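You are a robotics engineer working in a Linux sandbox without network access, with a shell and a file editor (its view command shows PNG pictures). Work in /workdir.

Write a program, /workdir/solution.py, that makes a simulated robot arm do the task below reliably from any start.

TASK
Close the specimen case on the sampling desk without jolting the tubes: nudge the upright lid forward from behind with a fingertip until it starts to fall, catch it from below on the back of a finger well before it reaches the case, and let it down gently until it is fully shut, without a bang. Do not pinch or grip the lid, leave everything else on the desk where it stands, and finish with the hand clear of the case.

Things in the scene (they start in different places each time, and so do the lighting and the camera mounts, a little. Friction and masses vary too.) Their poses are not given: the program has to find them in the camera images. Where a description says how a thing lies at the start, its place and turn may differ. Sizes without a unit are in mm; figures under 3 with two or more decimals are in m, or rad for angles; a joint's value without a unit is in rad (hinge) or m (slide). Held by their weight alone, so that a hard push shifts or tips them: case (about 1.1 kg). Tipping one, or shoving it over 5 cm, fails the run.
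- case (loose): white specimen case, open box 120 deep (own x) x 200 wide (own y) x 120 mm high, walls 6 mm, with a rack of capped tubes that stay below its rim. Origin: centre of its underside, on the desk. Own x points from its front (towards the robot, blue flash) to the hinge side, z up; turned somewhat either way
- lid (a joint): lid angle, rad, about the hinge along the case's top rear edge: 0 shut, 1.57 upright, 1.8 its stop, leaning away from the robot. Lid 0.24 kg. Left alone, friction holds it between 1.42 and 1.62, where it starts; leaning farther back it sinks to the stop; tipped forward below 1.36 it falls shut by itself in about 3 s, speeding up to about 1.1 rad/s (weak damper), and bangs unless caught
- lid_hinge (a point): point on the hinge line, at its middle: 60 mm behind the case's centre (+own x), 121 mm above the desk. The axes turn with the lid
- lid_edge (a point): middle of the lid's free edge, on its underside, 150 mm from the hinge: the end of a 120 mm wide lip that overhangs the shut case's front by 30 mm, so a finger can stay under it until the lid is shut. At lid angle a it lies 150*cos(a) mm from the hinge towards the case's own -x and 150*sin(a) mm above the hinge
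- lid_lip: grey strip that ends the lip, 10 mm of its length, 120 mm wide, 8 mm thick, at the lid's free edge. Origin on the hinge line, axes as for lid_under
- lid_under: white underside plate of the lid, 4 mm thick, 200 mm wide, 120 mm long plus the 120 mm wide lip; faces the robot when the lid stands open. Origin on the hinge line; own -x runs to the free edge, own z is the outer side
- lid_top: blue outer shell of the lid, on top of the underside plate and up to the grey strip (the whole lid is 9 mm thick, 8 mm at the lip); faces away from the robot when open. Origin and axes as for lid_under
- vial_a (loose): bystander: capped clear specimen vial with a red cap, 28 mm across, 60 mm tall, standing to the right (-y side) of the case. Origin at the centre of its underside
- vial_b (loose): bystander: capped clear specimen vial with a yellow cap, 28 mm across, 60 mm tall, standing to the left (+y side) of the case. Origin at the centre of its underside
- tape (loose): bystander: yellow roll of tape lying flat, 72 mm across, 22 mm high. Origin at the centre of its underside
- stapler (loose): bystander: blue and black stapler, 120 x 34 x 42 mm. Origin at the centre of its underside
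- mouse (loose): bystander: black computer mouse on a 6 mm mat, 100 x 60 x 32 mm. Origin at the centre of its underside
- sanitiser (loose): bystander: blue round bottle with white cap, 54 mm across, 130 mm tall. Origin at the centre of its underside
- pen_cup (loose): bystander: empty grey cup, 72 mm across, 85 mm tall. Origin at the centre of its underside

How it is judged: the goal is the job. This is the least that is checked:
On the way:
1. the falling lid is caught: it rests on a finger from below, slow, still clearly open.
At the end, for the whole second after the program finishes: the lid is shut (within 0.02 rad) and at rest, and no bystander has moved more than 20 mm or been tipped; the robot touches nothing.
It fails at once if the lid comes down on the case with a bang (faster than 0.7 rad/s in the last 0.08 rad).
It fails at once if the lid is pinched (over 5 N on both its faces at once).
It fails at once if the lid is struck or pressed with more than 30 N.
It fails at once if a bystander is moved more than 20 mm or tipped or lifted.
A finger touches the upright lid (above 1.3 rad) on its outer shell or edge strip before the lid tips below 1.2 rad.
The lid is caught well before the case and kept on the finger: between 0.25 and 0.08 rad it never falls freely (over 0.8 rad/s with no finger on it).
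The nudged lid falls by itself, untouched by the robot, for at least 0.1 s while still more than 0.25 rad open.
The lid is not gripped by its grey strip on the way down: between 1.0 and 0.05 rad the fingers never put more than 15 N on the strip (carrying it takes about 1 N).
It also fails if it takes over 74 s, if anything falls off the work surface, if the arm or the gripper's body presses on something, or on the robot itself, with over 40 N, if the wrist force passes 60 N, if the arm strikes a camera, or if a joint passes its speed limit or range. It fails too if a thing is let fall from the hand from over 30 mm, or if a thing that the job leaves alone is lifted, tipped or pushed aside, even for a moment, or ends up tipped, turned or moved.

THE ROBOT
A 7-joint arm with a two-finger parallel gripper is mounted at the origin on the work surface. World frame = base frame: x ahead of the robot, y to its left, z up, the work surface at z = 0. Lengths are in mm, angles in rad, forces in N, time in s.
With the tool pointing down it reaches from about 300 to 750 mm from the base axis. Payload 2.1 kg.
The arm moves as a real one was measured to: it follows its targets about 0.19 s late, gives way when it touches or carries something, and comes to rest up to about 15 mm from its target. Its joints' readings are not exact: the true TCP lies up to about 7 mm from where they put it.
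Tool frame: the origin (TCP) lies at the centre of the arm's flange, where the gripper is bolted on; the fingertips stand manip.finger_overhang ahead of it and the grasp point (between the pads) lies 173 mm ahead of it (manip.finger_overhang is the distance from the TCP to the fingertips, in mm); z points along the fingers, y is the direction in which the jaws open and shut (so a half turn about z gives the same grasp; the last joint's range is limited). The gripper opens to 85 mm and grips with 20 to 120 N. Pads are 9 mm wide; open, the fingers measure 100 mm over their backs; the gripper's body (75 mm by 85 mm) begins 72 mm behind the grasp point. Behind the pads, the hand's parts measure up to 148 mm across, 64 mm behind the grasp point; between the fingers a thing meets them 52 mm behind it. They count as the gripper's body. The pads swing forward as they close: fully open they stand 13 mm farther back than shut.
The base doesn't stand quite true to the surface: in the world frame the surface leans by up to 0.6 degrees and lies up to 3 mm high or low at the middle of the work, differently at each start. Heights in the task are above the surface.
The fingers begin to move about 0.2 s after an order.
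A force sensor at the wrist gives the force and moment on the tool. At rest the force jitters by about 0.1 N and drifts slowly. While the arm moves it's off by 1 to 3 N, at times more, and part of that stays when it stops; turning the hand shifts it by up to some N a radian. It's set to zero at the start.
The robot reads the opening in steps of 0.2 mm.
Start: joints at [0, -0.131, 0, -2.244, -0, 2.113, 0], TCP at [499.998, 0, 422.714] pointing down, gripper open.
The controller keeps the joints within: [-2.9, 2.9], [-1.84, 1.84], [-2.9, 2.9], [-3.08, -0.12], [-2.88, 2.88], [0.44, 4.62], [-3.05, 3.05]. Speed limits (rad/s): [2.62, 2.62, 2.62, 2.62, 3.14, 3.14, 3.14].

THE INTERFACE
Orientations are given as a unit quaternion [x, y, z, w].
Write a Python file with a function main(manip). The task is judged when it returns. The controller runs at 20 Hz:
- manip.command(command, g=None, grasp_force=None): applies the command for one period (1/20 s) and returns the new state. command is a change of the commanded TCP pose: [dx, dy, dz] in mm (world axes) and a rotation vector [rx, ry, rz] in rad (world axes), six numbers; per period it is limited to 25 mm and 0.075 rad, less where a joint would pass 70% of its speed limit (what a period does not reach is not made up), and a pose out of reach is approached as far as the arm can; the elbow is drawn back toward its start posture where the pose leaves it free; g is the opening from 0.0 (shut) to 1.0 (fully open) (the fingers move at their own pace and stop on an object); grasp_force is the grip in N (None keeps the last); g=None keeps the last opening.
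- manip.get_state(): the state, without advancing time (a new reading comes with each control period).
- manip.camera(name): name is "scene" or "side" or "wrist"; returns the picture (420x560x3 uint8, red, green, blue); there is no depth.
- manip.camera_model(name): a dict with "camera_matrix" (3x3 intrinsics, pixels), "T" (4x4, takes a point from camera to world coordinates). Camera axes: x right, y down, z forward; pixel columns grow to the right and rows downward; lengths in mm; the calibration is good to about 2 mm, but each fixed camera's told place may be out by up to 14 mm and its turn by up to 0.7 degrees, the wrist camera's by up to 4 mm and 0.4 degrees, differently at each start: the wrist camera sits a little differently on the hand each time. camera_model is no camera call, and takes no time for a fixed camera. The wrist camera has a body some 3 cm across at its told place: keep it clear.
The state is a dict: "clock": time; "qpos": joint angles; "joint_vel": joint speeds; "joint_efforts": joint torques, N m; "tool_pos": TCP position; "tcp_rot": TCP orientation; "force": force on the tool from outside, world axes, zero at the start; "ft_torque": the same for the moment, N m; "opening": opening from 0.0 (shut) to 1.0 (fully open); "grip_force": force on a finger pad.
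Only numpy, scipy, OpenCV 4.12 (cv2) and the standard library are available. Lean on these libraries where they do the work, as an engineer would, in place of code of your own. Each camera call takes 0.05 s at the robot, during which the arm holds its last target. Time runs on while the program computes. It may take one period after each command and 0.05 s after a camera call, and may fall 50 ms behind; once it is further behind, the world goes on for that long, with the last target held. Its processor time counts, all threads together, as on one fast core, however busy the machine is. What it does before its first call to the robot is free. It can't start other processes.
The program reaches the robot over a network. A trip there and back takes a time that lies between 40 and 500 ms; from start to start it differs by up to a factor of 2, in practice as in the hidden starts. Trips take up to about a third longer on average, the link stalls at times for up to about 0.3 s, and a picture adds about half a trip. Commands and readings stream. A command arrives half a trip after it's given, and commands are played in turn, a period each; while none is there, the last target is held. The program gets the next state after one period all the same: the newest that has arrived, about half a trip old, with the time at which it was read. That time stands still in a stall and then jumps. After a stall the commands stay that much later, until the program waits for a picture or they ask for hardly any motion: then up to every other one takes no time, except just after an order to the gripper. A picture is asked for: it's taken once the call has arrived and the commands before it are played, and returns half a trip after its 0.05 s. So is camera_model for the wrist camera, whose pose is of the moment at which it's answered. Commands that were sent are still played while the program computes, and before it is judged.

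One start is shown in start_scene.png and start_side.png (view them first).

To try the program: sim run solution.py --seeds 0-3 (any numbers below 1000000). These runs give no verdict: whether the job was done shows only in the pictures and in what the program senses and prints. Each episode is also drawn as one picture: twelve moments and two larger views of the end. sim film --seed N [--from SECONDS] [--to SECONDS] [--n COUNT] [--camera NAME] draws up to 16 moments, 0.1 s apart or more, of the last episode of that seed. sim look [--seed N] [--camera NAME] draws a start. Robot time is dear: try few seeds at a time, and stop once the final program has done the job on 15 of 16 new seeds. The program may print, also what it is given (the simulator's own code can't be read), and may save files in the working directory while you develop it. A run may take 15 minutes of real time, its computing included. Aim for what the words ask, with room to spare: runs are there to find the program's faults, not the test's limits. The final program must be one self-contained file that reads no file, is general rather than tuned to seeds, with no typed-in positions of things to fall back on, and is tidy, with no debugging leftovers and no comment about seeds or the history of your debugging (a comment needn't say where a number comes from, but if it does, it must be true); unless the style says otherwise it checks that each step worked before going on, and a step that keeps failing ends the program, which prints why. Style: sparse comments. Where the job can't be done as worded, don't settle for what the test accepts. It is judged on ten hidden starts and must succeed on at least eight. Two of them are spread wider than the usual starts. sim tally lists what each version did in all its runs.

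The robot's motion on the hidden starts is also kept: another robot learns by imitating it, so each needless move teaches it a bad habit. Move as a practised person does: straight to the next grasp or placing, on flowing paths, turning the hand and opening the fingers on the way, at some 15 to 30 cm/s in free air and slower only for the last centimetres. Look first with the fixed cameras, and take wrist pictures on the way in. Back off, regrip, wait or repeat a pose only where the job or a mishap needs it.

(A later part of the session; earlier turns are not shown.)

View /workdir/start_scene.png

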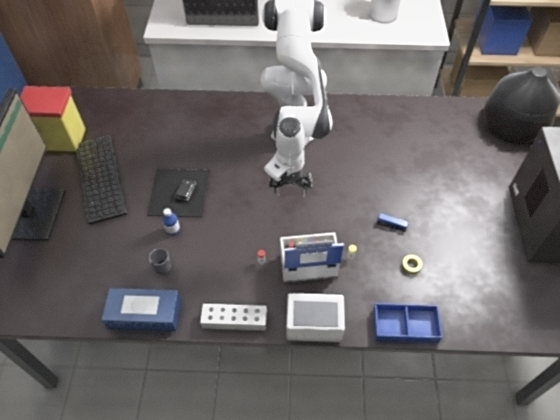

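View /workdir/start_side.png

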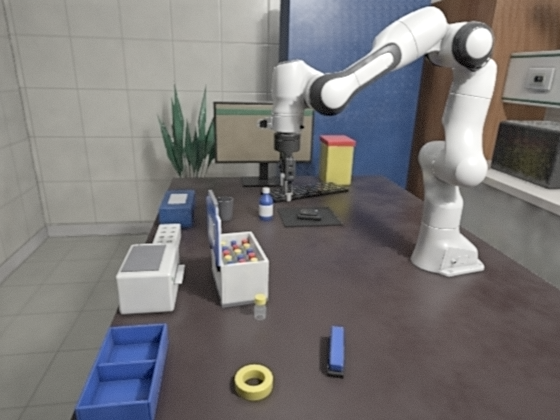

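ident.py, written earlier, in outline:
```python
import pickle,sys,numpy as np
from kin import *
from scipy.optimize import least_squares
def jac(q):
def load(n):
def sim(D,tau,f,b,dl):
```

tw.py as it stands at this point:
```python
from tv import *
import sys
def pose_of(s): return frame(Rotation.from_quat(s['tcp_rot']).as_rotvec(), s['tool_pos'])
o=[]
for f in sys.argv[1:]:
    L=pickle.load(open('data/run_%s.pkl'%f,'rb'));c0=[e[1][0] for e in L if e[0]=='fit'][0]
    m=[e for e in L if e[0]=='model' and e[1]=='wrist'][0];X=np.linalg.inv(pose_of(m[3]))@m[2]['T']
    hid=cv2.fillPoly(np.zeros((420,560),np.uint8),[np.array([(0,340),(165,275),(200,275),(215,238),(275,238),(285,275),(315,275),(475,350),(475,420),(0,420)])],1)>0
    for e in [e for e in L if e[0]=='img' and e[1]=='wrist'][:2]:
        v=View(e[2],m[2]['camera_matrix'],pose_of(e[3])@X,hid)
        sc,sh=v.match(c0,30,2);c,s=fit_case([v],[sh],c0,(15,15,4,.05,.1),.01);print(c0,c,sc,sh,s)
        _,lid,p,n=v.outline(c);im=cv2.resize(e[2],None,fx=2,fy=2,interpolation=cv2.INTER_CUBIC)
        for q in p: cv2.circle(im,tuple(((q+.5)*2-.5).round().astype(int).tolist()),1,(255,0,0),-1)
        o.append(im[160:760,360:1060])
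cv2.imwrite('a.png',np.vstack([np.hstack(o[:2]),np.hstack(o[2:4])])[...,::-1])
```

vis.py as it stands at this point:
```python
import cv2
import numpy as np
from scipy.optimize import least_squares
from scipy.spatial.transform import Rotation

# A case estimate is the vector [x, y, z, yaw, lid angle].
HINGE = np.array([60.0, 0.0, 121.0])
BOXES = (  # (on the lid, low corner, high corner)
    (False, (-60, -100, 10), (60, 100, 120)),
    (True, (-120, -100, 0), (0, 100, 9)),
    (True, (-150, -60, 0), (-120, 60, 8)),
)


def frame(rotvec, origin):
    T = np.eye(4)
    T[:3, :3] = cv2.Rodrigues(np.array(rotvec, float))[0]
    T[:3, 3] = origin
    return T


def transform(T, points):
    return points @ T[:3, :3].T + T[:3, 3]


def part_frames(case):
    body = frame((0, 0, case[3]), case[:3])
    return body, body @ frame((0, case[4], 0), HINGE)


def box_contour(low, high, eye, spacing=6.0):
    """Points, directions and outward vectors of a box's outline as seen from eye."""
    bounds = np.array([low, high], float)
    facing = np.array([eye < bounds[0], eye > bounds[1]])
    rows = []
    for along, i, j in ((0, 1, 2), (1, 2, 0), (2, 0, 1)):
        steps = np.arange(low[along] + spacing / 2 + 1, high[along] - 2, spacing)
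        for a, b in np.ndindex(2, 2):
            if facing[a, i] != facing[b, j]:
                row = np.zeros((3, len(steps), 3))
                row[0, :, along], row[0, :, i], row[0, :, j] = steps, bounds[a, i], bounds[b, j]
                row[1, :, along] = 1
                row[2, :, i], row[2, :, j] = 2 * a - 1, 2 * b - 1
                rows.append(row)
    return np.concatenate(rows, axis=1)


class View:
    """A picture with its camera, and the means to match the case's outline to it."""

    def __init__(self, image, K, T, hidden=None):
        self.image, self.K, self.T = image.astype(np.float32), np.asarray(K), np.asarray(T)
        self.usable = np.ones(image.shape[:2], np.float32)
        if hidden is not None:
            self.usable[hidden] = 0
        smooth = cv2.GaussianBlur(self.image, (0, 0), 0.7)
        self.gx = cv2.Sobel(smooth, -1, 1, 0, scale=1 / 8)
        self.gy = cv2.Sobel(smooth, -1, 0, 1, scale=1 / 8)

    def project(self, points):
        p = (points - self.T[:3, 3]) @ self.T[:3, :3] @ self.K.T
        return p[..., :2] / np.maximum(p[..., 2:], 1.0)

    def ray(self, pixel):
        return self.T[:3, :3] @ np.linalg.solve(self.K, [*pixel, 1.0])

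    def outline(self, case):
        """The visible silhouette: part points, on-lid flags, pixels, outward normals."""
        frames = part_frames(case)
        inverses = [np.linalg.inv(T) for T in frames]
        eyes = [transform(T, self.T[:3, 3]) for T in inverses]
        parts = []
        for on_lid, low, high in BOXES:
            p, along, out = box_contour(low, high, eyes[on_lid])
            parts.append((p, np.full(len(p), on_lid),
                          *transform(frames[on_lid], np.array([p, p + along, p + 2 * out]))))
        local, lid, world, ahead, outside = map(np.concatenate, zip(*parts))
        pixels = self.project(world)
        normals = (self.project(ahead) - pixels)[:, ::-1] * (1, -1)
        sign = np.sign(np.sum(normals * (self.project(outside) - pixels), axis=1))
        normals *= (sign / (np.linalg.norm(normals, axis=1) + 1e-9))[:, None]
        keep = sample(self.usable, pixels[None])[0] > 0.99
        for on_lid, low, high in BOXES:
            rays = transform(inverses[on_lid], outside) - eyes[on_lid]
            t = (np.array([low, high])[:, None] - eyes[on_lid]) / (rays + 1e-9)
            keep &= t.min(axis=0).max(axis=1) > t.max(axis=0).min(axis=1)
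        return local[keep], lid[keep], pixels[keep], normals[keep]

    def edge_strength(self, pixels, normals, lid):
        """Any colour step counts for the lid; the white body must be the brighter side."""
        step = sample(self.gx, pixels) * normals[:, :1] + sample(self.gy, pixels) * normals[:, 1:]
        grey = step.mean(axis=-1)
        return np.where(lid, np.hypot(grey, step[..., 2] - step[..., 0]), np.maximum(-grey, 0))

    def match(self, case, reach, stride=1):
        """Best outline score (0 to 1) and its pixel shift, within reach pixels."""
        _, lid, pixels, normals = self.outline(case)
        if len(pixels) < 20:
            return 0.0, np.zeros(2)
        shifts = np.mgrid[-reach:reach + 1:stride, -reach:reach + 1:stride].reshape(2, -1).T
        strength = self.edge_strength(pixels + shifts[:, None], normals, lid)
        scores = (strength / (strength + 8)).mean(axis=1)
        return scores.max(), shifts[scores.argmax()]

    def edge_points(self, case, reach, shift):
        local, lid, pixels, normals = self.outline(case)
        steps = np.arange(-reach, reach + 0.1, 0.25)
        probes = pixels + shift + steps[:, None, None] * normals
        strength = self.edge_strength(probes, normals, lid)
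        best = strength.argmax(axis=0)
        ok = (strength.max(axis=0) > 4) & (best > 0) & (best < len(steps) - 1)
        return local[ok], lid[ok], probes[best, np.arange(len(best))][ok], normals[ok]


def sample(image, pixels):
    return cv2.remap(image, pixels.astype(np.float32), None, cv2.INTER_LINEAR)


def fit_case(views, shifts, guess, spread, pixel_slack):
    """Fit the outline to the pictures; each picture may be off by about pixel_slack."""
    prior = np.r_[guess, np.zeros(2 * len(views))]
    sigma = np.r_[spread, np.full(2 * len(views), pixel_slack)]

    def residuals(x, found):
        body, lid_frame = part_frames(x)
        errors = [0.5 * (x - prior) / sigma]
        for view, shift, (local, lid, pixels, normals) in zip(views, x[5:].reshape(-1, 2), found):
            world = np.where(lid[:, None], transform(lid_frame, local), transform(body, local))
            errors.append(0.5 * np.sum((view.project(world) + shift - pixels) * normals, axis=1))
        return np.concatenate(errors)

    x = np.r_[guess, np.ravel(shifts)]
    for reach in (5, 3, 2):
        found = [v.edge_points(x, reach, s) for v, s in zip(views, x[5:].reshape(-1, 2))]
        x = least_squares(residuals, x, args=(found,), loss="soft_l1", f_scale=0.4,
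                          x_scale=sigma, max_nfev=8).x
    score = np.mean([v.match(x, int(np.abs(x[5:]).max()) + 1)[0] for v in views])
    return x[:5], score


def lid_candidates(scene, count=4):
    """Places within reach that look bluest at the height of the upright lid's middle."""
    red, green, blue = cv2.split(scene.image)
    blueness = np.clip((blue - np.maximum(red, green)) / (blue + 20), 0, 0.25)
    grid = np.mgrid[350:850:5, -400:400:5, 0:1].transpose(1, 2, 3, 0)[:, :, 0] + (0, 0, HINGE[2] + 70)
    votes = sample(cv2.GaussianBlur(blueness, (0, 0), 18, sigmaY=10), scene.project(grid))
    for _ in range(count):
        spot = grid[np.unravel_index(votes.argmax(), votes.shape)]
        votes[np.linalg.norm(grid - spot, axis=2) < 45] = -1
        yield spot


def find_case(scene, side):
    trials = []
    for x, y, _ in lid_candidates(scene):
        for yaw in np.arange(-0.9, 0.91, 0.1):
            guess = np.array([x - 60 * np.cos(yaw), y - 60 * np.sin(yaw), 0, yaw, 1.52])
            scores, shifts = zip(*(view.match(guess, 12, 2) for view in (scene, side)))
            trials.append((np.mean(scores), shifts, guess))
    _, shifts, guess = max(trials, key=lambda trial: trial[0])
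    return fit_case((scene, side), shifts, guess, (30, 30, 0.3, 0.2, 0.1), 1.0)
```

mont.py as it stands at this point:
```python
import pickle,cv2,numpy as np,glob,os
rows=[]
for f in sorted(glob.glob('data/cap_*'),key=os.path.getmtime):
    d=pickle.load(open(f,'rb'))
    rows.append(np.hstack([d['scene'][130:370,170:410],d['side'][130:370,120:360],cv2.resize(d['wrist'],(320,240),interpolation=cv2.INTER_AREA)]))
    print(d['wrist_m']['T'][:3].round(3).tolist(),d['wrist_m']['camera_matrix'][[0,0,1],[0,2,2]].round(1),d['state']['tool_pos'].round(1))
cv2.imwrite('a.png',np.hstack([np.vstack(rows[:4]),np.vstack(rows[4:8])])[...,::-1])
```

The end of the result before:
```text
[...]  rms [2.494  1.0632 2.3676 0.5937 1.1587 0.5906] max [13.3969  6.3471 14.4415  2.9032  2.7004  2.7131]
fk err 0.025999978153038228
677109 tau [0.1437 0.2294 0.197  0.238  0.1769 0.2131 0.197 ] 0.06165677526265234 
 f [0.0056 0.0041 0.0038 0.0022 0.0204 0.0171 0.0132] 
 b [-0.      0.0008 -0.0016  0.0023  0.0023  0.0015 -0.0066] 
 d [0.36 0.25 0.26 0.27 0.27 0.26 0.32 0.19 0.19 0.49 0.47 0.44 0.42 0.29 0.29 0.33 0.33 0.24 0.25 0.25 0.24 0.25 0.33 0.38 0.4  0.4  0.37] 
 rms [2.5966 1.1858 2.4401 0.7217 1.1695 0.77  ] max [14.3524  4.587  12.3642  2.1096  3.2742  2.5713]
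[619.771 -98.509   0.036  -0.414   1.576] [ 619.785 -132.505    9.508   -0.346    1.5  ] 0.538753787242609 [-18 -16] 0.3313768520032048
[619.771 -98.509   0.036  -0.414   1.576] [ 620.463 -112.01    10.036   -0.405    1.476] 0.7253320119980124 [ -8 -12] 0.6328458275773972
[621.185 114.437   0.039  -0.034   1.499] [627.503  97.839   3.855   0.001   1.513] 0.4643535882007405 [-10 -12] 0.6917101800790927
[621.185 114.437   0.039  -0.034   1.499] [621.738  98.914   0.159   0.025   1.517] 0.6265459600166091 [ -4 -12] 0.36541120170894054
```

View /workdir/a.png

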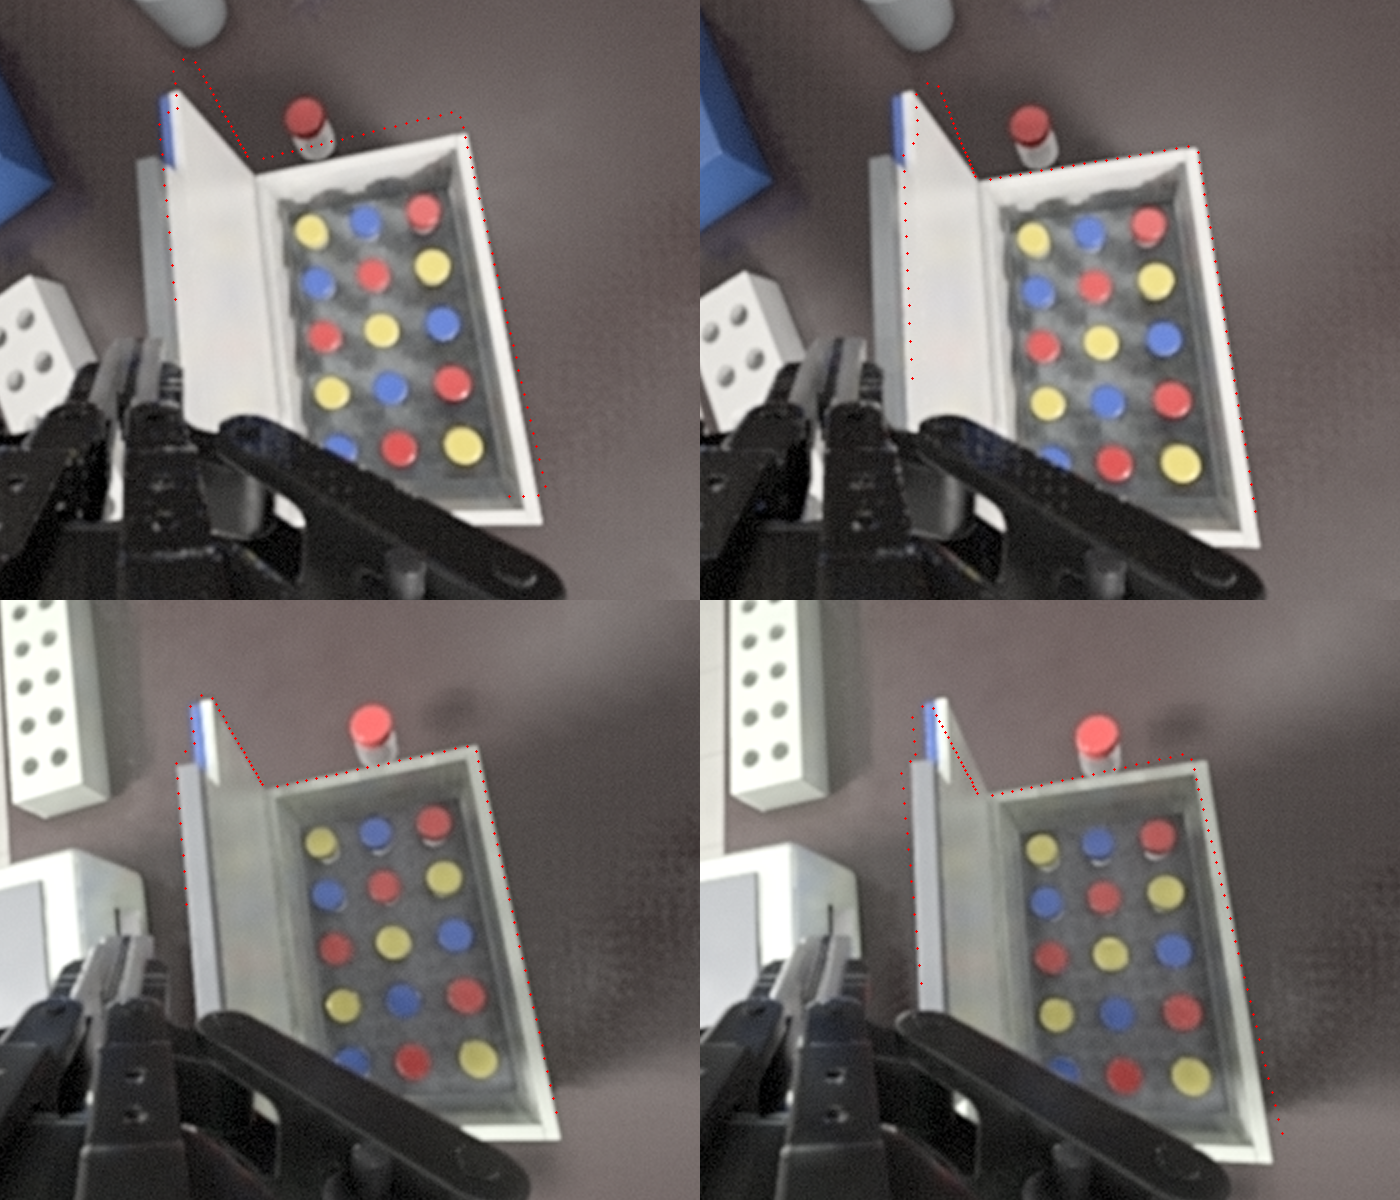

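```bash
cd /workdir; cat > pj.py <<'E'
from ident import *
import cv2
im=np.full((7*190,1700,3),255,np.uint8)
for n,d,col in zip(sys.argv[1:],(.27,.24),((0,0,255),(255,0,0))):
    D=load(n);tc=D['tc']+d;QC=np.vstack([D['Q'][0],D['QC']]);tt=np.c_[tc-.0499,tc].ravel();qq=np.stack([QC[:-1],QC[1:]],1).reshape(-1,7)
    L=pickle.load(open('data/run_%s.pkl'%n,'rb'));V=np.array([e[-1]['joint_vel'] for e in L if e[0]!='fit'])
    for j in range(7):
        e=np.interp(D['t'],tt,qq[:,j])-D['Q'][:,j]-.17*V[:,j];y0=95+190*j;k=3000 if j>3 else 4000
        for g in(-.02,-.01,0,.01,.02): cv2.line(im,(0,int(y0-g*k)),(1700,int(y0-g*k)),(200,200,200) if g else (0,0,0))
        cv2.polylines(im,[np.c_[D['t']*115,y0-e*k].astype(np.int32)],False,col,2)
        if col[0]: cv2.polylines(im,[np.c_[D['t']*115,y0-np.tanh(V[:,j]*4)*80].astype(np.int32)],False,(0,160,0),1)
cv2.imwrite('a.png',im)
E
python3 pj.py 655798 677109
```

View /workdir/a.png

```text
fk err 0.02599997937278431
fk err 0.025999978153038228
```

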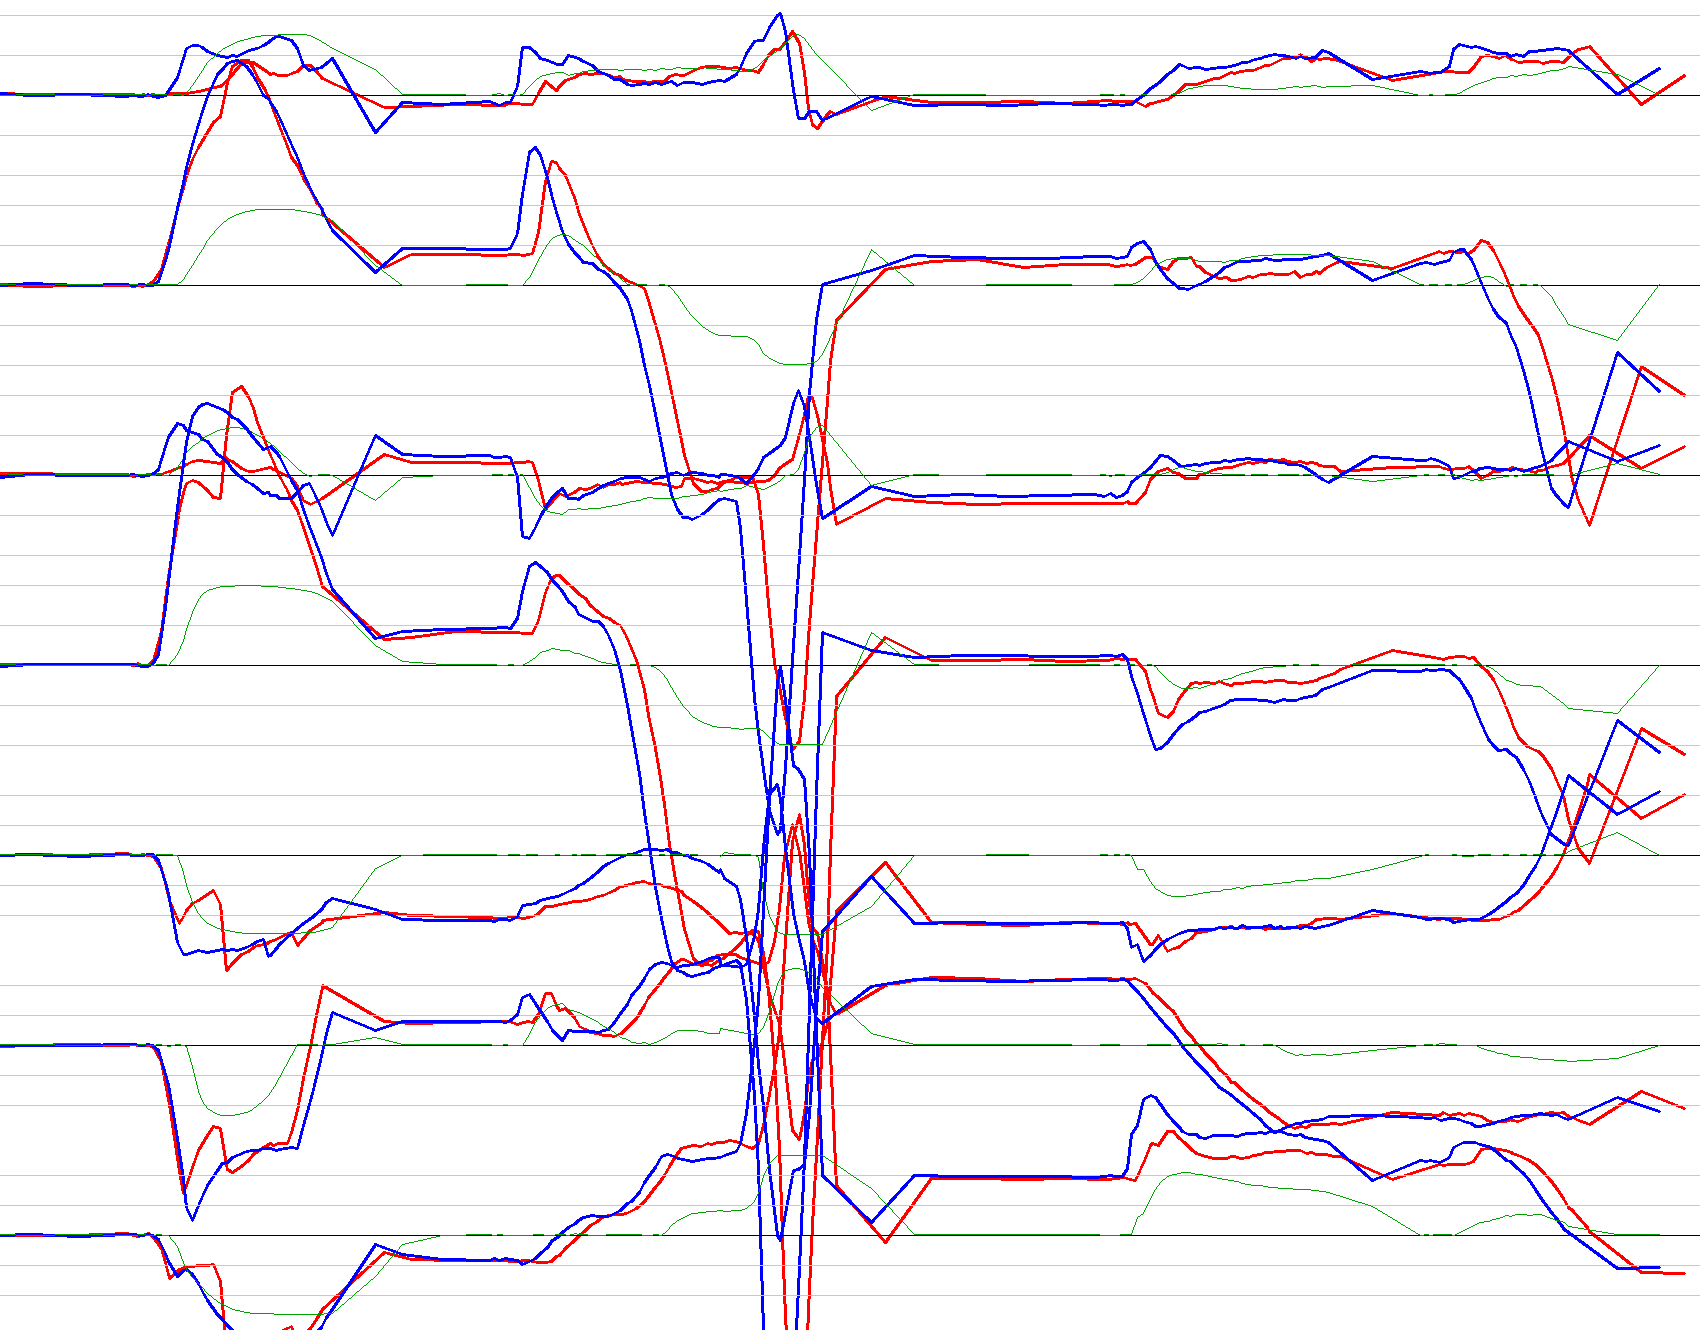

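```bash
cd /workdir; cat > ident3.py <<'E'
from ident import *
def J6(q):
    Ts=fk(q);T=Ts[-1]
    return np.array([np.r_[np.cross(t[:3,2],T[:3,3]-t[:3,3])/1000,t[:3,2]] for t in Ts]).T
dt=.025
Ds=[load(n) for n in sys.argv[1:]]
N=int(max(D['t'][-1] for D in Ds)/dt)+2;T=np.arange(N)*dt
JJ=np.array([[J6([np.interp(t,D['t'],D['Q'][:,j]) for j in range(7)]) for D in Ds] for t in T])
GT=np.einsum('ndij,ndik->ndjk',JJ[:,:,:3],JJ[:,:,:3]);GR=np.einsum('ndij,ndik->ndjk',JJ[:,:,3:],JJ[:,:,3:])
ns=[D['sg'].max()+1 for D in Ds];I=np.eye(7)
# Kq7 Kx Kr | Dq7 Dx Dr | Mq7 Mx Mr | F7 | b7 | delays
p0=np.r_[40,30,50,25,35,25,10,600,15, 6,8,7,7,4,3,2,50,2, 1,1,.6,.6,.15,.15,.1,3,.02, 1,1,1,1,.8,.6,.35]
def simall(X):
    P=np.exp(X[:,:34])*p0;b=X[:,34:41][:,None];U=np.zeros((N,len(X),len(Ds),7));k=41
    for d,D in enumerate(Ds):
        QC=np.vstack([D['Q'][0],D['QC']]);qq=np.stack([QC[:-1],QC[1:]],1).reshape(-1,7)
        for i,x in enumerate(X):
            tc=D['tc']+x[k:k+ns[d]][D['sg']];tt=np.c_[tc-.0499,tc].ravel()
            for j in range(7): U[:,i,d,j]=np.interp(T,tt,qq[:,j])
        k+=ns[d]
    q=U[0].copy();v=0*q;o=[];F=P[:,None,27:34]
    mat=lambda a,n:(P[:,a:a+7,None]*I)[:,None]+P[:,a+7,None,None,None]*GT[n]+P[:,a+8,None,None,None]*GR[n]
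    for n in range(N):
        K,Dm,M=mat(0,n),mat(9,n),mat(18,n);A=M/dt+Dm+K*dt
        r=(K@(U[n]-q)[...,None]+M@v[...,None]/dt)[...,0]-b;v=v.copy()
        for it in range(8):
            for j in range(7):
                s=r[...,j]-(A[...,j,:]*v).sum(-1)+A[...,j,j]*v[...,j]
                v[...,j]=np.sign(s)*np.maximum(abs(s)-F[...,j],0)/A[...,j,j]
        q=q+dt*v;o.append(q)
    o=np.array(o);E=[]
    for d,D in enumerate(Ds):
        i=(D['t']/dt).astype(int);w=(D['t']/dt-i)[:,None,None]
        E.append(np.einsum('nij,nxj->xni',D['J'],o[i,:,d]*(1-w)+o[i+1,:,d]*w-D['Q'][:,None]))
    return E
def res(X): return np.hstack([e.reshape(len(X),-1) for e in simall(X)]+[X[:,:34]*2,X[:,34:41]*5])
x=np.r_[np.zeros(41),[.25]*sum(ns)]
def jacf(x):
    r=res(np.vstack([x,x+1e-3*np.eye(len(x))]));return (r[1:]-r[0]).T/1e-3
r=least_squares(lambda x:res(x[None])[0],x,jacf,loss='soft_l1',x_scale=np.r_[[1]*41,[.2]*sum(ns)],max_nfev=30);x=r.x
P=np.exp(x[:34])*p0;np.set_printoptions(precision=2)
print('K',P[:9],'\nD',P[9:18],'\nM',P[18:27],'\nF',P[27:],'\nb',x[34:41],'\nd',x[41:])
for e in simall(x[None]): print(e[0].std(0),abs(e[0]).max(0))
E
time OMP_NUM_THREADS=1 python3 ident3.py 655798 677109
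```

```text
fk err 0.02599997937278431
fk err 0.025999978153038228
K [ 32.44  48.78 107.73  21.87  35.12  33.19   9.31 491.62  11.2 ] 
D [ 8.5  10.98 11.46  6.    4.2   3.06  1.27 43.03  1.54] 
M [0.46 0.87 0.48 0.14 0.05 0.12 0.03 5.87 0.01] 
F [0.57 1.52 1.4  0.82 0.82 0.84 0.27] 
b [ 0.14 -0.75 -0.05 -0.63 -0.01 -0.08 -0.02] 
d [0.33 0.34 0.3  0.32 0.3  0.33 0.33 0.31]
[0.99 0.74 0.8  0.46 0.39 0.8 ] [4.03 2.37 3.1  2.62 2.44 4.72]
[0.43 0.38 0.82 0.2  0.3  0.32] [1.31 1.11 2.94 0.7  2.3  0.78]

real	0m24.661s
user	0m24.400s
sys	0m0.139s
```

```bash
cd /workdir; python3 - <<'E'
v=open('vis.py').read()
geo=v[v.index('def frame'):v.index('def box_contour')]
view=v[v.index('def box_contour'):v.index('def sample')]
cand=v[v.index('def lid_candidates'):v.index('def find_case')]
head='''"""Close the specimen case: nudge the lid, catch it on the back of a finger, let it down."""
import cv2
import numpy as np
from scipy.interpolate import interp1d
from scipy.ndimage import gaussian_filter1d
from scipy.optimize import least_squares
from scipy.spatial.transform import Rotation

PERIOD = 0.05

# A case estimate is the vector [x, y, z, yaw, lid angle].
HINGE = np.array([60.0, 0.0, 121.0])
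LID_LENGTH, LIP_THICKNESS = 150.0, 8.0
BOXES = (  # (on the lid, low corner, high corner); the body's dark foot is left out
    (False, (-60, -100, 10), (60, 100, 120)),
    (True, (-120, -100, 0), (0, 100, 9)),
    (True, (-LID_LENGTH, -60, 0), (-120, 60, LIP_THICKNESS)),
)
MIN_SCORE = 0.5
HAND_IN_WRIST_PICTURE = np.array([(0, 340), (165, 275), (200, 275), (215, 236), (275, 236),
                                  (285, 275), (315, 275), (475, 350), (475, 420), (0, 420)])

FINGER_THICKNESS = 7.0
OVERLAP = 14.0  # how far the fingertip reaches past the lid's edge
RELEASE_ANGLE, CATCH_ANGLE = 1.29, 0.6
NUDGE_TILT, CATCH_TILT, SHUT_TILT = np.radians([24, 52, 60])
NUDGE_TRIES = 3

LINKS = (  # modified Denavit-Hartenberg: a, d, alpha
    (0, 333, 0), (0, 0, -np.pi / 2), (0, 316, np.pi / 2), (82.5, 0, np.pi / 2),
    (-82.5, 384, -np.pi / 2), (0, 0, np.pi / 2), (88, 107, np.pi / 2),
)
MAX_JOINT_STEP = 0.6 * PERIOD * np.array([2.62, 2.62, 2.62, 2.62, 3.14, 3.14, 3.14])
MAX_STEP, MAX_TURN = 24.0, 0.072

# Servo model in SI units, fitted to logged motion.
JOINT_STIFFNESS = np.diag([32.4, 48.8, 107.7, 21.9, 35.1, 33.2, 9.3])
TOOL_STIFFNESS = np.diag([492.0] * 3 + [11.2] * 3)
JOINT_DAMPING = np.diag([8.5, 11.0, 11.5, 6.0, 4.2, 3.1, 1.3])
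TOOL_DAMPING = np.diag([43.0] * 3 + [1.5] * 3)
JOINT_FRICTION = np.array([0.57, 1.52, 1.4, 0.82, 0.82, 0.84, 0.27])
JOINT_LOAD = np.array([0.14, -0.75, -0.05, -0.63, -0.01, -0.08, -0.02])
LAG_KEPT = 0.1  # an even lag does not bend the path, so it is not made up


class Failure(Exception):
    pass


# ---------------------------------------------------------------- geometry

'''
geo+='''def tool_pose(state):
    return frame(Rotation.from_quat(state["tcp_rot"]).as_rotvec(), state["tool_pos"])


def pose_change(start, end):
    turn = Rotation.from_matrix(end[:3, :3] @ start[:3, :3].T).as_rotvec()
    return np.r_[end[:3, 3] - start[:3, 3], turn]


def displaced(pose, change):
    T = frame(change[3:], pose[:3, 3] + change[:3])
    T[:3, :3] = T[:3, :3] @ pose[:3, :3]
    return T


def ease(x):
    x = np.clip(x, 0, 1)
    return x * x * (3 - 2 * x)


# ---------------------------------------------------------------- vision

def sample(image, pixels):
    return cv2.remap(image, pixels.astype(np.float32), None, cv2.INTER_LINEAR)


'''
geo=geo.replace("cv2.Rodrigues(np.array(rotvec, float))[0]","cv2.Rodrigues(np.array(rotvec, float))[0]")
fit='''def fit_case(views, shifts, guess, spread, pixel_slack):
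    """Fit the outline to the pictures, each of which may be off by about pixel_slack."""
    prior = np.r_[guess, np.zeros(2 * len(views))]
    sigma = np.r_[spread, np.full(2 * len(views), pixel_slack)]

    def residuals(x, found):
        body, lid_frame = part_frames(x)
        errors = [(x - prior) / sigma]
        for view, shift, (local, lid, pixels, normals) in zip(views, x[5:].reshape(-1, 2), found):
            world = np.where(lid[:, None], transform(lid_frame, local), transform(body, local))
            miss = np.sum((view.project(world) + shift - pixels) * normals, axis=1)
            errors.append(0.4 * np.arcsinh(miss))
        return np.concatenate(errors)

    x = np.r_[guess, np.ravel(shifts)]
    for reach in (6, 4, 2):
        found = [v.edge_points(x, reach, s) for v, s in zip(views, x[5:].reshape(-1, 2))]
        x = least_squares(residuals, x, args=(found,), x_scale=sigma, ftol=1e-3, max_nfev=15).x
    score = np.mean([v.match(x, int(np.abs(x[5:]).max()) + 1)[0] for v in views])
    return x[:5], score


'''
rest='''def best_guess(views, guesses, reach):
    matches = [tuple(zip(*(view.match(guess, reach, 2) for view in views))) for guess in guesses]
    best = np.argmax([sum(scores) for scores, _ in matches])
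    return matches[best][1], guesses[best]


def find_case(scene, side):
    guesses = [np.array([x - HINGE[0] * np.cos(yaw), y - HINGE[0] * np.sin(yaw), 0, yaw, 1.52])
               for x, y, _ in lid_candidates(scene) for yaw in np.arange(-0.9, 0.91, 0.1)]
    views = (scene, side)
    return fit_case(views, *best_guess(views, guesses, 12), (30, 30, 1, 0.2, 0.1), 2.0)


def refine_case(view, case, lid_angles, reach, spread):
    guesses = [np.r_[case[:4], angle] for angle in lid_angles]
    return fit_case([view], *best_guess([view], guesses, reach), spread, 0.3)


def mount_error(view, tip):
    """The wrist camera's offset along the jaws, from the dark seam between the shut pads."""
    across = np.arange(-8, 8.1, 0.25)
    points = np.array([[(-4.5, y, z) for y in across] for z in range(-32, -13)])
    profile = sample(view.image, view.project(transform(tip, points))).mean(axis=(0, 2))
    profile = np.log(gaussian_filter1d(profile, 2) + 10)
    flank = 11
    depth = np.minimum(profile[:-2 * flank], profile[2 * flank:]) - profile[flank:-flank]
    return across[flank + depth.argmax()] if depth.max() > 0.05 else 0.0


class Eyes:
    def __init__(self, manip):
        self.manip = manip
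        model = manip.camera_model("wrist")
        self.K = model["camera_matrix"]
        self.mount = np.linalg.inv(tool_pose(manip.get_state())) @ model["T"]
        self.mount_errors = []

    def fixed_view(self, name):
        model = self.manip.camera_model(name)
        return View(self.manip.camera(name), model["camera_matrix"], model["T"])

    def wrist_view(self):
        image = self.manip.camera("wrist")
        tool = tool_pose(self.manip.get_state())
        hand = cv2.fillPoly(np.zeros(image.shape[:2], np.uint8), [HAND_IN_WRIST_PICTURE], 1) > 0
        view = View(image, self.K, tool @ self.mount, hand)
        tip = tool @ frame((0, 0, 0), (0, 0, self.manip.finger_overhang))
        self.mount_errors.append(mount_error(view, tip))
        view.T[:3, 3] -= np.median(self.mount_errors) * tool[:3, 1]
        return view

    def survey(self):
        for _ in range(3):
            case, score = find_case(self.fixed_view("scene"), self.fixed_view("side"))
            if score > MIN_SCORE:
                return case
        raise Failure("the fixed cameras do not show an open case")

    def inspect(self, case, lid_angles, reach=8, spread=(3, 3, 3, 0.01, 0.1)):
        for _ in range(3):
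            seen, score = refine_case(self.wrist_view(), case, lid_angles, reach, spread)
            if score > MIN_SCORE:
                return seen
            reach += 8
        raise Failure("the wrist camera does not show the case where it should be")


# ---------------------------------------------------------------- arm

def kinematics(q):
    """Flange pose and Jacobian (m, rad)."""
    T, joints = np.eye(4), []
    for (a, d, alpha), angle in zip(LINKS, q):
        T = T @ frame((alpha, 0, 0), (a, 0, 0)) @ frame((0, 0, angle), (0, 0, d))
        joints.append(T)
    axes, origins = np.array(joints)[:, :3, 2], np.array(joints)[:, :3, 3]
    return T, np.vstack([np.cross(axes, T[:3, 3] - origins).T / 1000, axes.T])


class Arm:
    """Streams fingertip paths, leading the targets by what friction and damping hold back."""

    TO_MM = np.array([1000.0] * 3 + [1.0] * 3)

    def __init__(self, manip):
        self.manip = manip
        self.finger = frame((0, 0, 0), (0, 0, manip.finger_overhang))
        self.target = tool_pose(manip.get_state())
        self.slip = np.zeros(7)

    def tip(self):
        return tool_pose(self.manip.get_state()) @ self.finger

    def follow(self, tips, settle=0.2):
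        poses = np.array(tips) @ np.linalg.inv(self.finger)
        q = np.array(self.manip.get_state()["qpos"])
        leads, inverses = [], []
        for pose in poses:
            reached, J = kinematics(q)
            inverses.append(np.linalg.pinv(J, rcond=0.01) / self.TO_MM)
            dq = inverses[-1] @ pose_change(reached, pose)
            q = q + dq
            leads.append(self.lead(J, dq))
        leads = gaussian_filter1d(leads, 1.5, axis=0, mode="nearest")
        carried = pose_change(poses[0], self.target) - leads[0]
        leads += np.outer(1 - ease(np.arange(len(poses)) / 8), carried)
        for pose, lead, inverse in zip(poses, leads, inverses):
            self.send(displaced(pose, lead), inverse)
        for _ in range(round(settle / PERIOD)):
            self.send(self.target, inverses[-1])

    def lead(self, J, dq):
        self.slip = np.clip(self.slip + dq / 0.003, -1, 1)
        speed = dq / PERIOD
        stiffness = JOINT_STIFFNESS + J.T @ TOOL_STIFFNESS @ J
        damping = JOINT_DAMPING + J.T @ TOOL_DAMPING @ J
        torque = damping @ speed + JOINT_FRICTION * self.slip + JOINT_LOAD
        return J @ (np.linalg.solve(stiffness, torque) - LAG_KEPT * speed) * self.TO_MM

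    def send(self, target, inverse):
        """Split a step that the controller would clip, as clipped motion is lost."""
        change = pose_change(self.target, target)
        parts = 1 + int(max(np.linalg.norm(change[:3]) / MAX_STEP,
                            np.linalg.norm(change[3:]) / MAX_TURN,
                            np.max(np.abs(inverse @ change) / MAX_JOINT_STEP)))
        for _ in range(parts):
            state = self.manip.command(change / parts, g=0.0, grasp_force=20)
            if np.linalg.norm(state["force"]) > 20:
                raise Failure("the hand ran into something")
        self.target = target


# ---------------------------------------------------------------- paths
# A stance is [forward, up, tilt], in the plane in which the lid swings: the fingertip's place
# from the hinge, and the fingers' lean from straight down towards the case's rear.

def edge_stance(angle, tilt, behind=False, overlap=OVERLAP, gap=0.0):
    """The lid's edge against a finger's back, with the fingers behind the lid or under it."""
    edge = LID_LENGTH * np.array([np.cos(angle), np.sin(angle)])
    pointing = np.array([-np.sin(tilt), -np.cos(tilt)])
    aside = (FINGER_THICKNESS + gap) * np.array([np.cos(tilt), -np.sin(tilt)])
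    if behind:
        aside = LIP_THICKNESS * np.array([-np.sin(angle), np.cos(angle)]) - aside
    return np.r_[edge + aside + overlap * pointing, tilt]


def clear_stance(angle, clearance):
    """Outside the circle that the lid's edge sweeps."""
    tilt = np.interp(angle, (CATCH_ANGLE, RELEASE_ANGLE), (CATCH_TILT - 0.08, NUDGE_TILT))
    return np.r_[(LID_LENGTH + clearance) * np.array([np.cos(angle), np.sin(angle)]), tilt]


def hover_stance(angle):
    return edge_stance(angle, NUDGE_TILT, behind=True, overlap=-28, gap=20)


def choose_skew(case):
    """Lean the hand along the hinge, so that the wrist stays bent, off its singularity."""
    turn = case[3] - np.arctan2(case[1], case[0])
    return np.copysign(max(0.68 - 0.8 * abs(turn), 0.1), turn)


def tip_pose(case, skew, stance):
    forward, up, tilt = stance
    z = np.array([np.sin(tilt) * np.cos(skew), np.sin(skew), -np.cos(tilt) * np.cos(skew)])
    y = -np.sign(skew) * np.array([np.cos(tilt), 0, np.sin(tilt)])
    T = np.eye(4)
    T[:3] = np.c_[np.cross(y, z), y, z, HINGE + (-forward, 0, up)]
    return part_frames(case)[0] @ T


def sweep(arm, case, skew, legs):
    """Flow from where the hand is through (seconds, stance) legs, rounding the corners."""
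    start = arm.tip()
    local = np.linalg.inv(part_frames(case)[0]) @ start
    here = (HINGE[0] - local[0, 3], local[2, 3] - HINGE[2], np.arctan2(local[0, 2], -local[2, 2]))
    durations, stances = zip((0, here), (0.1, here), *legs, (0.15, legs[-1][1]))
    times = np.cumsum(durations)
    ticks = np.arange(0, times[-1] - 1e-6, PERIOD)
    path = gaussian_filter1d(interp1d(times, stances, axis=0)(ticks), 1.2, axis=0, mode="nearest")
    tips = [tip_pose(case, skew, stance) for stance in path]
    offset = pose_change(tips[0], start)
    arm.follow([displaced(tip, offset * (1 - ease(t / 0.7))) for tip, t in zip(tips, ticks)])


# ---------------------------------------------------------------- the job

def approach(arm, case, skew):
    """Rise over the lid's edge, shutting the fingers and turning the hand on the way."""
    start, goal = arm.tip(), tip_pose(case, skew, hover_stance(case[4]))
    change = pose_change(start, goal)
    seconds = max(np.linalg.norm(change[:3]) / 200, np.linalg.norm(change[3:]) / 0.85, 1.2)
    arm.follow([displaced(start, change * (k, k, 1 - (1 - k) ** 3, k, k, k))
                for k in ease(np.linspace(0, 1, round(seconds / PERIOD)))], settle=0.3)


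def nudge_and_get_under(arm, case, skew, release):
    """One stroke, as the link is too slow to react to the lid once it falls."""
    behind = edge_stance(case[4], NUDGE_TILT, behind=True, gap=9)
    let_go = edge_stance(release, NUDGE_TILT, behind=True)
    arc = np.linspace(release - 0.04, CATCH_ANGLE - 0.04, 5)
    sweep(arm, case, skew, [
        (0.45, behind),
        (np.linalg.norm(let_go - behind) / 65, let_go),
        (0.22, clear_stance(arc[0], 16)),
        *[(0.12, clear_stance(angle, clearance)) for angle, clearance in zip(arc[1:], (18, 14, 8, 0))],
        (0.15, edge_stance(CATCH_ANGLE, CATCH_TILT)),
    ])


def watch_lid(manip, eyes, case):
    """Look until the lid has come to rest, or has clearly stayed upright."""
    began, angles = manip.get_state()["clock"], [np.inf] * 3
    while manip.get_state()["clock"] - began < 10:
        seen = eyes.inspect(case, np.arange(0, 1.81, 0.04))
        angles.append(seen[4])
        earlier = angles[-2] if seen[4] < 1.1 else angles[-4]
        if abs(seen[4] - earlier) < (0.03 if seen[4] < 1.1 else 0.008):
            return seen
    raise Failure("the lid does not come to rest")


def tip_and_catch(manip, eyes, arm, case, skew):
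    for attempt in range(NUDGE_TRIES):
        if attempt:
            arc = [(0.2, clear_stance(angle, 28)) for angle in np.linspace(0.8, case[4], 4)]
            sweep(arm, case, skew, [*arc, (0.3, hover_stance(case[4]))])
        case = eyes.inspect(case, case[4] + np.arange(-0.15, 0.16, 0.05), 26, (12, 12, 4, 0.04, 0.1))
        if manip.get_state()["opening"] > 0.05:
            raise Failure("the fingers did not shut")
        nudge_and_get_under(arm, case, skew, RELEASE_ANGLE - 0.04 * attempt)
        case = watch_lid(manip, eyes, case)
        if abs(case[4] - CATCH_ANGLE) < 0.25:
            return case
        if case[4] < 1.25:
            raise Failure(f"the lid stopped at {case[4]:.2f} rad, not on the finger")
        print(f"The lid stayed up at {case[4]:.2f} rad.")
    raise Failure("the lid does not start to fall")


def let_down_and_leave(arm, case, skew):
    """Carry the edge down, slowest as it lands, and sink clear of the lip before leaving."""
    def carrying(angle):
        return edge_stance(angle, np.interp(angle, (0, CATCH_ANGLE), (SHUT_TILT, CATCH_TILT)))

    below = carrying(0) - (0, 12, 0)
    sweep(arm, case, skew, [
        (0.4, carrying(0.45)), (0.4, carrying(0.3)), (0.5, carrying(0.15)), (0.85, carrying(0)),
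        (0.45, below), (0.25, below + (22, 0, 0)), (0.35, below + (70, 15, 0)),
    ])


def main(manip):
    try:
        eyes, arm = Eyes(manip), Arm(manip)
        case = eyes.survey()
        skew = choose_skew(case)
        approach(arm, case, skew)
        case = tip_and_catch(manip, eyes, arm, case, skew)
        print(f"Caught the lid at {case[4]:.2f} rad.")
        let_down_and_leave(arm, case, skew)
        angle = eyes.inspect(case, np.arange(0, 0.7, 0.04))[4]
        if angle > 0.05:
            raise Failure(f"the lid is still {angle:.2f} rad open")
        print("The lid is shut.")
    except Failure as failure:
        print(f"Stopped: {failure}.")
'''
open('solution.py','w').write(head+geo+view+fit+cand+rest)
E
cat > tw.py <<'E'
from solution import *
import sys,pickle,time,glob
np.set_printoptions(precision=3,suppress=True)
cv2.setNumThreads(1)
o=[]
for f in sys.argv[1:]:
    L=pickle.load(open('data/run_%s.pkl'%f,'rb'));c0=[e[1][0] for e in L if e[0]=='fit'][0]
    class M:
        finger_overhang=191.4
        def camera_model(s,n):
            m=[e for e in L if e[0]=='model' and e[1]==n][0];s.s=m[3];return m[2]
        def get_state(s): return s.s
        def camera(s,n): s.s=s.e[3];return s.e[2]
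    m=M();E=Eyes(m);row=[]
    for i,e in enumerate([e for e in L if e[0]=='img' and e[1]=='wrist'][1:]):
        m.e=e;t=time.process_time();v=E.wrist_view()
        if i==0: c,s=refine_case(v,c0,c0[4]+np.arange(-.15,.16,.05),26,(12,12,4,.04,.1));c1=c
        else: c,s=refine_case(v,c1,np.arange(0,1.81,.04),8,(3,3,3,.01,.1))
        print(c0,c,round(s,2),E.mount_errors[-1],round(time.process_time()-t,2))
        _,lid,p,n=v.outline(c);im=e[2].copy()
        for q in p: cv2.circle(im,tuple(q.round().astype(int).tolist()),1,(255,0,0),-1)
        row.append(im[:,40:500])
    o.append(np.hstack(row))
    for e in [e for e in L if e[0]=='img' and e[1]=='side']:
        m.e=e;v=E.fixed_view('side');c,s=fit_case([v],*best_guess([v],[np.r_[c1[:4],a] for a in np.arange(0,1.7,.03)],8),(1,1,1,.01,.1),5);print(e[3]['clock'],c[4].round(3),end=' | ')
    print()
cv2.imwrite('a.png',np.vstack(o)[...,::-1])
for f in glob.glob('data/cap_*'):
    d=pickle.load(open(f,'rb'));print(*find_case(*[View(d[n],d[n+'_m']['camera_matrix'],d[n+'_m']['T']) for n in('scene','side')]))
E
OMP_NUM_THREADS=1 python3 tw.py 655798 677109
```

View /workdir/a.png

```text
[619.771 -98.509   0.036  -0.414   1.576] [ 620.515 -114.755    3.054   -0.404    1.591] 0.83 -2.0 0.09
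[619.771 -98.509   0.036  -0.414   1.576] [ 624.57  -109.015    4.143   -0.402    0.585] 0.7 -1.75 0.09
[619.771 -98.509   0.036  -0.414   1.576] [ 629.376 -110.803    0.886   -0.404    0.033] 0.62 -2.0 0.07
[619.771 -98.509   0.036  -0.414   1.576] [ 629.023 -108.806    2.276   -0.406    0.021] 0.66 -2.25 0.07
0.6583 1.586 | 4.3917 1.586 | 7.7 1.195 | 8.1 1.096 | 8.5 0.922 | 8.9 -0.027 | 9.2667 0.145 | 12.1083 0.041 | 14.275 0.033 | 
[621.185 114.437   0.039  -0.034   1.499] [620.265 101.939   2.101  -0.037   1.51 ] 0.73 1.5 0.05
[621.185 114.437   0.039  -0.034   1.499] [620.527 107.75    1.565  -0.034   1.416] 0.67 2.0 0.06
[621.185 114.437   0.039  -0.034   1.499] [620.985 109.202   2.123  -0.032   1.433] 0.52 1.75 0.06
[621.185 114.437   0.039  -0.034   1.499] [619.952 111.955   3.02   -0.038   1.425] 0.61 1.75 0.07
0.6917 1.508 | 4.2583 1.507 | 7.575 1.358 | 7.95 1.358 | 8.3667 1.358 | 8.7667 1.358 | 9.1167 1.358 | 11.9333 1.358 | 14.0667 1.358 | 
[613.939 -94.575   0.058  -0.416   1.574] 0.7185509594252637
[ 617.833 -118.95     0.172    0.193    1.444] 0.7004018284448127
[615.443  74.587   0.117  -0.08    1.616] 0.7100759139842968
[619.402 113.581   0.004  -0.036   1.501] 0.742433403477726
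[589.821 135.423   0.414   0.209   1.489] 0.7247067574959787
[615.931 -63.998   0.119  -0.25    1.555] 0.7192445667412874
[632.371 -55.831   0.156  -0.304   1.528] 0.7616361565198291
[626.97    8.134  -0.008  -0.124   1.452] 0.7898735387430995
```

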